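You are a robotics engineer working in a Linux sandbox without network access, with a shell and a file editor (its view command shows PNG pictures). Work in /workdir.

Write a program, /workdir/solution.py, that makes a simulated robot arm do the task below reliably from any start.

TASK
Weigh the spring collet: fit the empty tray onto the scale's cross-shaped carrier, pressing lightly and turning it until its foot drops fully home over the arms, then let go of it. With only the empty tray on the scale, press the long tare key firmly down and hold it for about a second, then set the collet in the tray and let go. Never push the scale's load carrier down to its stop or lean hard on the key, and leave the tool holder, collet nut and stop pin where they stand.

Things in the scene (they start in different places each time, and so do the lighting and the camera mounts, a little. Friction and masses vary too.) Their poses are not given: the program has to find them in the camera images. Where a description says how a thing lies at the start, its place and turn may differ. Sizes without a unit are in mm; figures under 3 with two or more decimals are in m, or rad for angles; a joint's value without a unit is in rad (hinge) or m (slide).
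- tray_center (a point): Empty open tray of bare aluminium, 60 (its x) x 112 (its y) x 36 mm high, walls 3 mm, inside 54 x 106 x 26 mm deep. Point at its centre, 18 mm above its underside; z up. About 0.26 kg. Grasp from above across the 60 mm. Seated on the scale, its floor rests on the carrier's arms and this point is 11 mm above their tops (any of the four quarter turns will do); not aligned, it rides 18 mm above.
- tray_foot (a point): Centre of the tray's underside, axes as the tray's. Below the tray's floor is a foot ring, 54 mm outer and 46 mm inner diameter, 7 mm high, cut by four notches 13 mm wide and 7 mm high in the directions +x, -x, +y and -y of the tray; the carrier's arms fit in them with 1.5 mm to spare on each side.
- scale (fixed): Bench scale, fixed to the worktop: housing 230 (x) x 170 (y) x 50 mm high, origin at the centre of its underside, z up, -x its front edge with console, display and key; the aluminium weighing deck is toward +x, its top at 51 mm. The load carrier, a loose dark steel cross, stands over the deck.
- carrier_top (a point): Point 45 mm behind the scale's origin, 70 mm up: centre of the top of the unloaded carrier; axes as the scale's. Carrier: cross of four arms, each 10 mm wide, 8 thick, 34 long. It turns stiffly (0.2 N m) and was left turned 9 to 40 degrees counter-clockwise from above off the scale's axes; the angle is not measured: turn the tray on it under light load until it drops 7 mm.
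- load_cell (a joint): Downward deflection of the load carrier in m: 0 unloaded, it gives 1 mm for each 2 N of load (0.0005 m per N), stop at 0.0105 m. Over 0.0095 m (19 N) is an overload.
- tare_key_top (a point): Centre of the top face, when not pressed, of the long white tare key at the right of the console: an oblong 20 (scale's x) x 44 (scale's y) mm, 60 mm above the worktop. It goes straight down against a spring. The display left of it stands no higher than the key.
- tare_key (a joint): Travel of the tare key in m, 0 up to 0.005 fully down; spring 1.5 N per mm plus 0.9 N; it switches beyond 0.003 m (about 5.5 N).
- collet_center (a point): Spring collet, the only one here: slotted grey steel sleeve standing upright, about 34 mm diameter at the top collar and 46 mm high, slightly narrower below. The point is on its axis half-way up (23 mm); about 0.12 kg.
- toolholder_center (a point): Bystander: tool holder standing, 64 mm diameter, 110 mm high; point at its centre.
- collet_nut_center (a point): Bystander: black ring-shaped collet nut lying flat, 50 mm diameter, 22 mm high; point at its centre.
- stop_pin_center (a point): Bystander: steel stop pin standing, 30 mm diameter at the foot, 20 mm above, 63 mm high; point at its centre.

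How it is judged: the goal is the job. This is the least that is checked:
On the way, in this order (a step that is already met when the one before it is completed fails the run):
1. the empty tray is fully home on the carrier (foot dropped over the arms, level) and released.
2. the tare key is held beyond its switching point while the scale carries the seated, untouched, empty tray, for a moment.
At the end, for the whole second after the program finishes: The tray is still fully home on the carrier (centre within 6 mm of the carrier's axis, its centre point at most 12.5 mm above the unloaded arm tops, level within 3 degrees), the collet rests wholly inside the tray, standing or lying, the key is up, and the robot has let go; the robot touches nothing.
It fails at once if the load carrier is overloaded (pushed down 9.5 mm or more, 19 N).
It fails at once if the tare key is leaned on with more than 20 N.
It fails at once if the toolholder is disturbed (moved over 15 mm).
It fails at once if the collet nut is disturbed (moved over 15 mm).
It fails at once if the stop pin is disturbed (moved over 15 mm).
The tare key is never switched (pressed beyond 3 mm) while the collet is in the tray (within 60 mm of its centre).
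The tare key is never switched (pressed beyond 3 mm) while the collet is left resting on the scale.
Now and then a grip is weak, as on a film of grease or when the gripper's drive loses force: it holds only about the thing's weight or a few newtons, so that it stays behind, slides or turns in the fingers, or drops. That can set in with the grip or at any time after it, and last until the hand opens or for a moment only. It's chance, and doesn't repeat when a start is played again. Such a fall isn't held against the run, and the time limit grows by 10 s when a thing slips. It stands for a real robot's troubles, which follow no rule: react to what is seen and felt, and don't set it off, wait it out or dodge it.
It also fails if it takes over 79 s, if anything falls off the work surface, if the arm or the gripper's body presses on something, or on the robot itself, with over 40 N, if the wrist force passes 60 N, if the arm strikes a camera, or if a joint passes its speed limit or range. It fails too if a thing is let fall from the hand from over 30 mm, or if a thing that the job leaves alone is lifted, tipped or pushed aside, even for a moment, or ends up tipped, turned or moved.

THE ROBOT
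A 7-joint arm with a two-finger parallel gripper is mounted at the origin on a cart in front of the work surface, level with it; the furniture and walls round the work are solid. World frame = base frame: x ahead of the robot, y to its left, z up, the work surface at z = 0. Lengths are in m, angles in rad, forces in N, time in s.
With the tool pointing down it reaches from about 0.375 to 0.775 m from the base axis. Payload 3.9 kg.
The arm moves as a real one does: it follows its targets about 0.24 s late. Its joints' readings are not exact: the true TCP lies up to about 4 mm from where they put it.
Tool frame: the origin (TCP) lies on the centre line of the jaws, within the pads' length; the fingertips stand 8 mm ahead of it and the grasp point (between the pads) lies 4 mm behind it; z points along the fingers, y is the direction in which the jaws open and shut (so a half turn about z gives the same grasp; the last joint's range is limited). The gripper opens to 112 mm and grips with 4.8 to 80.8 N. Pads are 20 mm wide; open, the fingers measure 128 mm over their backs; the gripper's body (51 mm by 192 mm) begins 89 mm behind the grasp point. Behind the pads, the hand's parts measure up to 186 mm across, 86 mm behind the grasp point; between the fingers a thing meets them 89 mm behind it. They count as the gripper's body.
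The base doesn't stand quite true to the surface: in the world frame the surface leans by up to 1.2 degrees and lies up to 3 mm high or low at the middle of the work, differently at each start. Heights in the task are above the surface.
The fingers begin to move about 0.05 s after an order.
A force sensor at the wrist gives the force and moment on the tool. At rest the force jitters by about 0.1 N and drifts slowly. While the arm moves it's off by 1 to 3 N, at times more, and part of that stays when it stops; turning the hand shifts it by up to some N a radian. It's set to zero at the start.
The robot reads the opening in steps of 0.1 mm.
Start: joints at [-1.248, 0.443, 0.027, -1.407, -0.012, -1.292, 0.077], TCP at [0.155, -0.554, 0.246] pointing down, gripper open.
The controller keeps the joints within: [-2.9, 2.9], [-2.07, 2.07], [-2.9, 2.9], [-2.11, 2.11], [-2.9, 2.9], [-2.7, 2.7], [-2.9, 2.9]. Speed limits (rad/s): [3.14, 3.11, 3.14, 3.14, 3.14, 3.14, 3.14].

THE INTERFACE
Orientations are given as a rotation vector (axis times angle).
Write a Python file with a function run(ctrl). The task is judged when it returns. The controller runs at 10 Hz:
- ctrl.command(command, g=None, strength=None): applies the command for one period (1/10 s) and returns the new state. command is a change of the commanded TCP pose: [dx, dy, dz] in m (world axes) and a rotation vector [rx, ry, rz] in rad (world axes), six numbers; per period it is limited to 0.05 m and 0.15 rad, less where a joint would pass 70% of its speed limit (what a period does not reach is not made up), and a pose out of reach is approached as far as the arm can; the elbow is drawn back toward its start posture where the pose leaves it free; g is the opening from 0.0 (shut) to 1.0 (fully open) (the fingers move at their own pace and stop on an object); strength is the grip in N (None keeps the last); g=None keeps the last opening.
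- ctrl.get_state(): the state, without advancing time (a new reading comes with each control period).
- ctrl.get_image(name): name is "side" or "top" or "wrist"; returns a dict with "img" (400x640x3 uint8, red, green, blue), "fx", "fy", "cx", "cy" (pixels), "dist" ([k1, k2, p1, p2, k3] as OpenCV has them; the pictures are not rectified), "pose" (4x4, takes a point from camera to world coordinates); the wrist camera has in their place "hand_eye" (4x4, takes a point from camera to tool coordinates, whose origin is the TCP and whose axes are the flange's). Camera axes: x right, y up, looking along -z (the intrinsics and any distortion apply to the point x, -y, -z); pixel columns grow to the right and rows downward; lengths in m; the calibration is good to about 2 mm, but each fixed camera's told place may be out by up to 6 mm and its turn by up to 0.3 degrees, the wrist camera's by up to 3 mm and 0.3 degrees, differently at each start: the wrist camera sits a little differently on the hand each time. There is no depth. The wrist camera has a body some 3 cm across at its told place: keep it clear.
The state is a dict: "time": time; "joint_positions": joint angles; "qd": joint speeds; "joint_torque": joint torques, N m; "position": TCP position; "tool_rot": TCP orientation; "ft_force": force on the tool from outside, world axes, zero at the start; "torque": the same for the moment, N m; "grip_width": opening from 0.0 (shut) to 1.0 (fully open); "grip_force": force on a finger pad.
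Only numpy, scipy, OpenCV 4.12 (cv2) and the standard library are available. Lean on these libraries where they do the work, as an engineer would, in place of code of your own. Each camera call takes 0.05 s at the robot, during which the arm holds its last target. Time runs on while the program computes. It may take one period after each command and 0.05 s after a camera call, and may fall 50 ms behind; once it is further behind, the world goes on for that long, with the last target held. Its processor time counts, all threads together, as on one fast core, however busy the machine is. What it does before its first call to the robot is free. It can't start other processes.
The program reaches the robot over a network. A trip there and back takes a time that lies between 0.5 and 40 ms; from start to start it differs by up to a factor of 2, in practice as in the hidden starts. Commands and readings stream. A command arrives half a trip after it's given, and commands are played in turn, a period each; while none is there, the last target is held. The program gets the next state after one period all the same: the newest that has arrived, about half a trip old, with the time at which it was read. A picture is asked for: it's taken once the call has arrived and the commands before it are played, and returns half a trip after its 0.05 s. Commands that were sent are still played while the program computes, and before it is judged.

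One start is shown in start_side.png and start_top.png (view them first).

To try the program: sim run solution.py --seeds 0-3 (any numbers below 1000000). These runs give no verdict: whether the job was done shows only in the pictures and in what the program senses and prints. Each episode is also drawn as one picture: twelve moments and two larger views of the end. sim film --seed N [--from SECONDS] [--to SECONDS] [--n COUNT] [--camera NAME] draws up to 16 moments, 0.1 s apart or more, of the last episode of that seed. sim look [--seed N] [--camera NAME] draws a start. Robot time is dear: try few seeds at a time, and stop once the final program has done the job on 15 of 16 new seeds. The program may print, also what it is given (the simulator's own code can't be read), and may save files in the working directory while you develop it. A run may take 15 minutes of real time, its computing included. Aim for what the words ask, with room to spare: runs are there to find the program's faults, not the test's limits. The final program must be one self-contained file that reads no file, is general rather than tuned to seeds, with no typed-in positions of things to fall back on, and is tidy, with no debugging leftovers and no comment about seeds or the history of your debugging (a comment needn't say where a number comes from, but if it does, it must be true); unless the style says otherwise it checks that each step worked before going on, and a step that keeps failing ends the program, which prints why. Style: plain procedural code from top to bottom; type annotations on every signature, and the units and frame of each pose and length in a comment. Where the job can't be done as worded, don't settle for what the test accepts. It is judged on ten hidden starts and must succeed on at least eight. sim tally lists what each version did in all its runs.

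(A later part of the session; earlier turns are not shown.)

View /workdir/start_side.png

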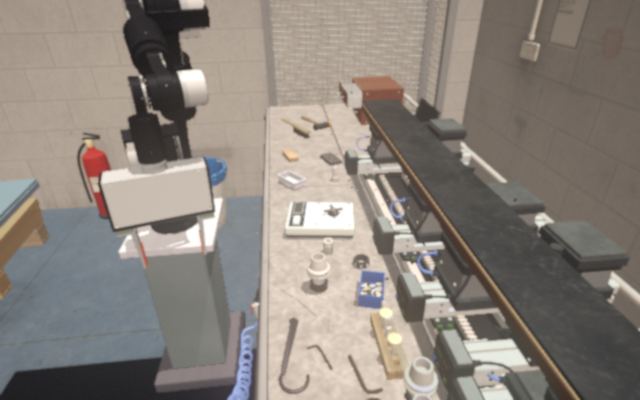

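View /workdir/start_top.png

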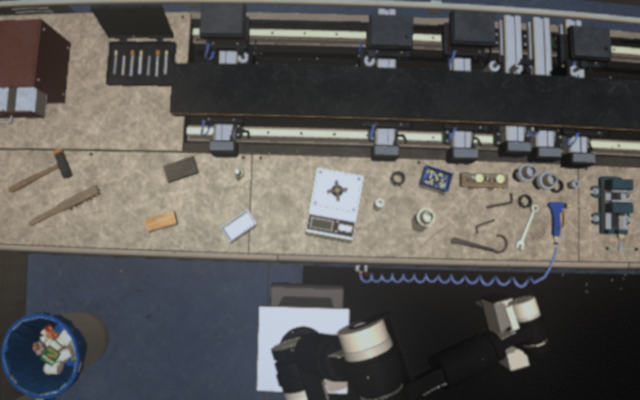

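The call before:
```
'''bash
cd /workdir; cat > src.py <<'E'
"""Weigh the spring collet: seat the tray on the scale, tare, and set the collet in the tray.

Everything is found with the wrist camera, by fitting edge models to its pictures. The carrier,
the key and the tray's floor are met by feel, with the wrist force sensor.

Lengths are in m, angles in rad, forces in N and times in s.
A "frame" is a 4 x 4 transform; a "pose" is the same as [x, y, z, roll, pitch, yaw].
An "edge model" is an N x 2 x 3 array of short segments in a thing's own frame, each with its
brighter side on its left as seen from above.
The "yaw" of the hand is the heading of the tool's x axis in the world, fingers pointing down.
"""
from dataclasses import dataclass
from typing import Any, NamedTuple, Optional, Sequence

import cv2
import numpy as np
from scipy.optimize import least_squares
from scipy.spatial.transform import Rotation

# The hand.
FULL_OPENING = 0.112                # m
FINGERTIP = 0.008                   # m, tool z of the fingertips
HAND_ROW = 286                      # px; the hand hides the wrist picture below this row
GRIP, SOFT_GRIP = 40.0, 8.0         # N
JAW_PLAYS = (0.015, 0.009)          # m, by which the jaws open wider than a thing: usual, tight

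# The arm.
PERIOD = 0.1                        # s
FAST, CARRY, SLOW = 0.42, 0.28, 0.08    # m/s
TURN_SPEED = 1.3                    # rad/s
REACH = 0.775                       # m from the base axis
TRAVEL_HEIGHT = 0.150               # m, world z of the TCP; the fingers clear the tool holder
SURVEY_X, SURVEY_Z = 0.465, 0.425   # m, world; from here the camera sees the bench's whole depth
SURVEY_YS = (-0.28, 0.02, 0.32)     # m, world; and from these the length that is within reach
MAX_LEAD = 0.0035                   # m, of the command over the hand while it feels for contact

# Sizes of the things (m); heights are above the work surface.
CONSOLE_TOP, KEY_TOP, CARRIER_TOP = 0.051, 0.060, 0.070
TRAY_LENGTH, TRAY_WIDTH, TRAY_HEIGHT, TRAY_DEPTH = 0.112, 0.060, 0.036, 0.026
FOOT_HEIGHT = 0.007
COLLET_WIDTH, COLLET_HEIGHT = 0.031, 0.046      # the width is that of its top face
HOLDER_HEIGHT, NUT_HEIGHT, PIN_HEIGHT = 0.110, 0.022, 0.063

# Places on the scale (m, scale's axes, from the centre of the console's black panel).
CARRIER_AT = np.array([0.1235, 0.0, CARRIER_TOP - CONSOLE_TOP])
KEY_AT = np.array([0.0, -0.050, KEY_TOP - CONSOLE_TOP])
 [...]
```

```text
sv0 1.65 ['0.96', '0.8', '0.82', '0.72', '0.84', '0.73'] [0.5368 0.3335] [ 0.4794 -0.2012] [0.6003 0.2683] runner-up collet [0.5993 0.2679 0.0338] 0.56 tray 0.43
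sv6 1.66 ['0.96', '0.68', '0.85', '0.78', '0.85', '0.66'] [ 0.3826 -0.3788] [0.4552 0.3416] [0.5801 0.2687] runner-up collet [ 0.622  -0.4574  0.0458] 0.5 tray 0.44
sv11 1.57 ['0.96', '0.88', '0.86', '0.69', '0.93', '0.77'] [ 0.4082 -0.4309] [0.4134 0.3786] [0.6127 0.3191] runner-up collet [ 0.6197 -0.439   0.0458] 0.43 tray 0.45
sv20 1.56 ['0.96', '0.69', '0.81', '0.7', '0.87', '0.73'] [ 0.4204 -0.3676] [0.472  0.3369] [0.6113 0.2829] runner-up collet [ 0.6217 -0.4592  0.0459] 0.48 tray 0.44
sv23 1.62 ['0.96', '0.84', '0.81', '0.72', '0.48', '0.77'] [0.4787 0.2316] [ 0.6199 -0.4618] [0.6295 0.2551] runner-up collet [0.628  0.2534 0.0323] 0.57 tray 0.47
sv25 1.59 ['0.97', '0.84', '0.85', '0.62', '0.93', '0.79'] [ 0.4885 -0.2538] [0.4455 0.2607] [0.5852 0.2663] runner-up collet [ 0.6213 -0.4544  0.046 ] 0.47 tray 0.43
sv27 1.63 ['0.96', '0.78', '0.83', '0.63', '0.84', '0.68'] [ 0.4501 -0.2351] [0.5614 0.2101] [0.606  0.2507] runner-up collet [0.6055 0.2504 0.0325] 0.58 tray 0.44
sv28 1.59 ['0.96', '0.8', '0.84', '0.7', '0.8', '0.72'] [0.5596 0.385 ] [ 0.4023 -0.2455] [0.6161 0.2967] runner-up collet [ 0.6251 -0.4582  0.0459] 0.48 tray 0.46
sv39 1.58 ['0.96', '0.77', '0.79', '0.75', '0.87', '0.68'] [ 0.4032 -0.2251] [0.4911 0.4011] [0.5805 0.249 ] runner-up collet [0.5804 0.2485 0.0329] 0.61 tray 0.45
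sv44 1.59 ['0.96', '0.87', '0.83', '0.68', '0.92', '0.78'] [0.5444 0.2826] [ 0.5131 -0.2988] [0.6194 0.2392] runner-up collet [ 0.6201 -0.4384  0.0459] 0.46 tray 0.4
3 1.6 ['0.95', '0.71', '0.77', '0.78', '0.69', '0.7'] [0.5537 0.2483] [ 0.4874 -0.2374] [0.6053 0.314 ] runner-up collet [ 0.3346 -0.4959  0.0461] 0.57 tray 0.42
26 1.6 ['0.96', '0.7', '0.82', '0.76', '0.83', '0.78'] [ 0.5216 -0.2684] [0.414  0.2783] [0.6207 0.2665] runner-up collet [ 0.6192 -0.4378  0.0458] 0.45 tray 0.36
11 1.63 ['0.96', '0.9', '0.8', '0.71', '0.94', '0.77'] [ 0.4078 -0.4329] [0.4157 0.3797] [0.6148 0.3195] runner-up collet [ 0.3311 -0.5032  0.0461] 0.6 tray 0.45
20 1.61 ['0.96', '0.79', '0.8', '0.76', '0.87', '0.73'] [ 0.4184 -0.3665] [0.4721 0.3372] [0.6113 0.2832] runner-up collet [ 0.6201 -0.4609  0.0459] 0.5 tray 0.44
28 1.6 ['0.96', '0.79', '0.83', '0.75', '0.85', '0.65'] [0.5578 0.3838] [ 0.4012 -0.2467] [0.6141 0.2953] runner-up collet [ 0.6229 -0.4607  0.0459] 0.48 tray 0.47
6 1.57 ['0.96', '0.7', '0.81', '0.77', '0.86', '0.69'] [ 0.3819 -0.378 ] [0.4559 0.3429] [0.5808 0.2696] runner-up collet [ 0.6205 -0.4373  0.0459] 0.46 tray 0.45
15f 1.59 ['0.96', '0.71', '0.8', '0.75', '0.85', '0.64'] [0.3701 0.3036] [ 0.5742 -0.2828] [0.613  0.2632] runner-up collet [ 0.3316 -0.4955  0.046 ] 0.6 tray 0.43
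27f 1.59 ['0.96', '0.75', '0.81', '0.71', '0.82', '0.67'] [ 0.4495 -0.2333] [0.5612 0.2123] [0.6061 0.2531] runner-up collet [ 0.3339 -0.4984  0.0461] 0.6 tray 0.46
44f 1.58 ['0.96', '0.86', '0.81', '0.71', '0.92', '0.79'] [0.5446 0.2809] [ 0.5136 -0.3012] [0.6196 0.237 ] runner-up collet [ 0.6188 -0.4415  0.0458] 0.48 tray 0.54
23d 1.59 ['0.94', '0.84', '0.82', '0.71', '0.9', '0.79'] [0.4794 0.2322] [ 0.3689 -0.3054] [0.6304 0.2555] runner-up collet [ 0.6211 -0.4619  0.046 ] 0.46 tray 0.47
  collet again [(array([ 0.6286, -0.4085,  0.0577,  0.    ,  0.    ,  0.    ]), np.float64(0.41)), (array([ 0.3553, -0.4216,  0.0967,  0.    ,  0.    ,  0.    ]), np.float64(0.46)), (array([ 0.5284, -0.2057,  0.0166,  0.    ,  0.    , -0.4376]), np.float64(0.74)), (array([ 0.6188, -0.406 ,  0.0602,  0.    ,  0.    ,  2.8009]), np.float64(0.61))]
3f 0.86
  collet again [(array([0.5645, 0.1373, 0.055 , 0.    , 0.    , 0.    ]), np.float64(0.25)), (array([ 0.6166, -0.116 ,  0.0969,  0.    ,  0.    ,  0.    ]), np.float64(0.22)), (array([ 0.5628,  0.1392,  0.001 ,  0.    ,  0.    , -0.6234]), np.float64(0.61)), (array([ 0.5557,  0.1455,  0.0587,  0.    ,  0.    , -0.7109]), np.float64(0.4))]
20d 0.89
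  collet again [(array([ 0.332 , -0.4569,  0.0456,  0.    ,  0.    ,  0.    ]), np.float64(0.15)), (array([ 0.3387, -0.5167,  0.0971,  0.    ,  0.    ,  0.    ]), np.float64(0.4)), (array([ 0.5331, -0.1443,  0.0243,  0.    ,  0.    ,  0.4886]), np.float64(0.78)), (array([ 0.5345, -0.1485,  0.052 ,  0.    ,  0.    ,  0.4406]), np.float64(0.57))]
23d 0.89
  collet again [(array([0.4157, 0.3814, 0.0407, 0.    , 0.    , 0.    ]), np.float64(0.94)), (array([0.4273, 0.354 , 0.0928, 0.    , 0.    , 0.    ]), np.float64(0.39)), (array([ 0.4059, -0.1343,  0.0164,  0.    ,  0.    , -1.7028]), np.float64(0.31)), (array([0.4098, 0.3751, 0.0529, 0.    , 0.    , 0.3474]), np.float64(0.32))]
11d 0.9
  collet again [(array([ 0.6027, -0.435 ,  0.0488,  0.    ,  0.    ,  0.    ]), np.float64(0.32)), (array([0.4615, 0.3192, 0.0933, 0.    , 0.    , 0.    ]), np.float64(0.75)), (array([ 0.3954, -0.0761,  0.015 ,  0.    ,  0.    ,  1.5705]), np.float64(0.26)), (array([ 0.4026, -0.316 ,  0.0625,  0.    ,  0.    ,  2.8578]), np.float64(0.36))]
6d 0.9
  tray again [ 0.3803  0.2208  0.0351  0.0519  0.0641 -0.2418] [0.69 0.69 0.27 0.26]
15f 1.39
```

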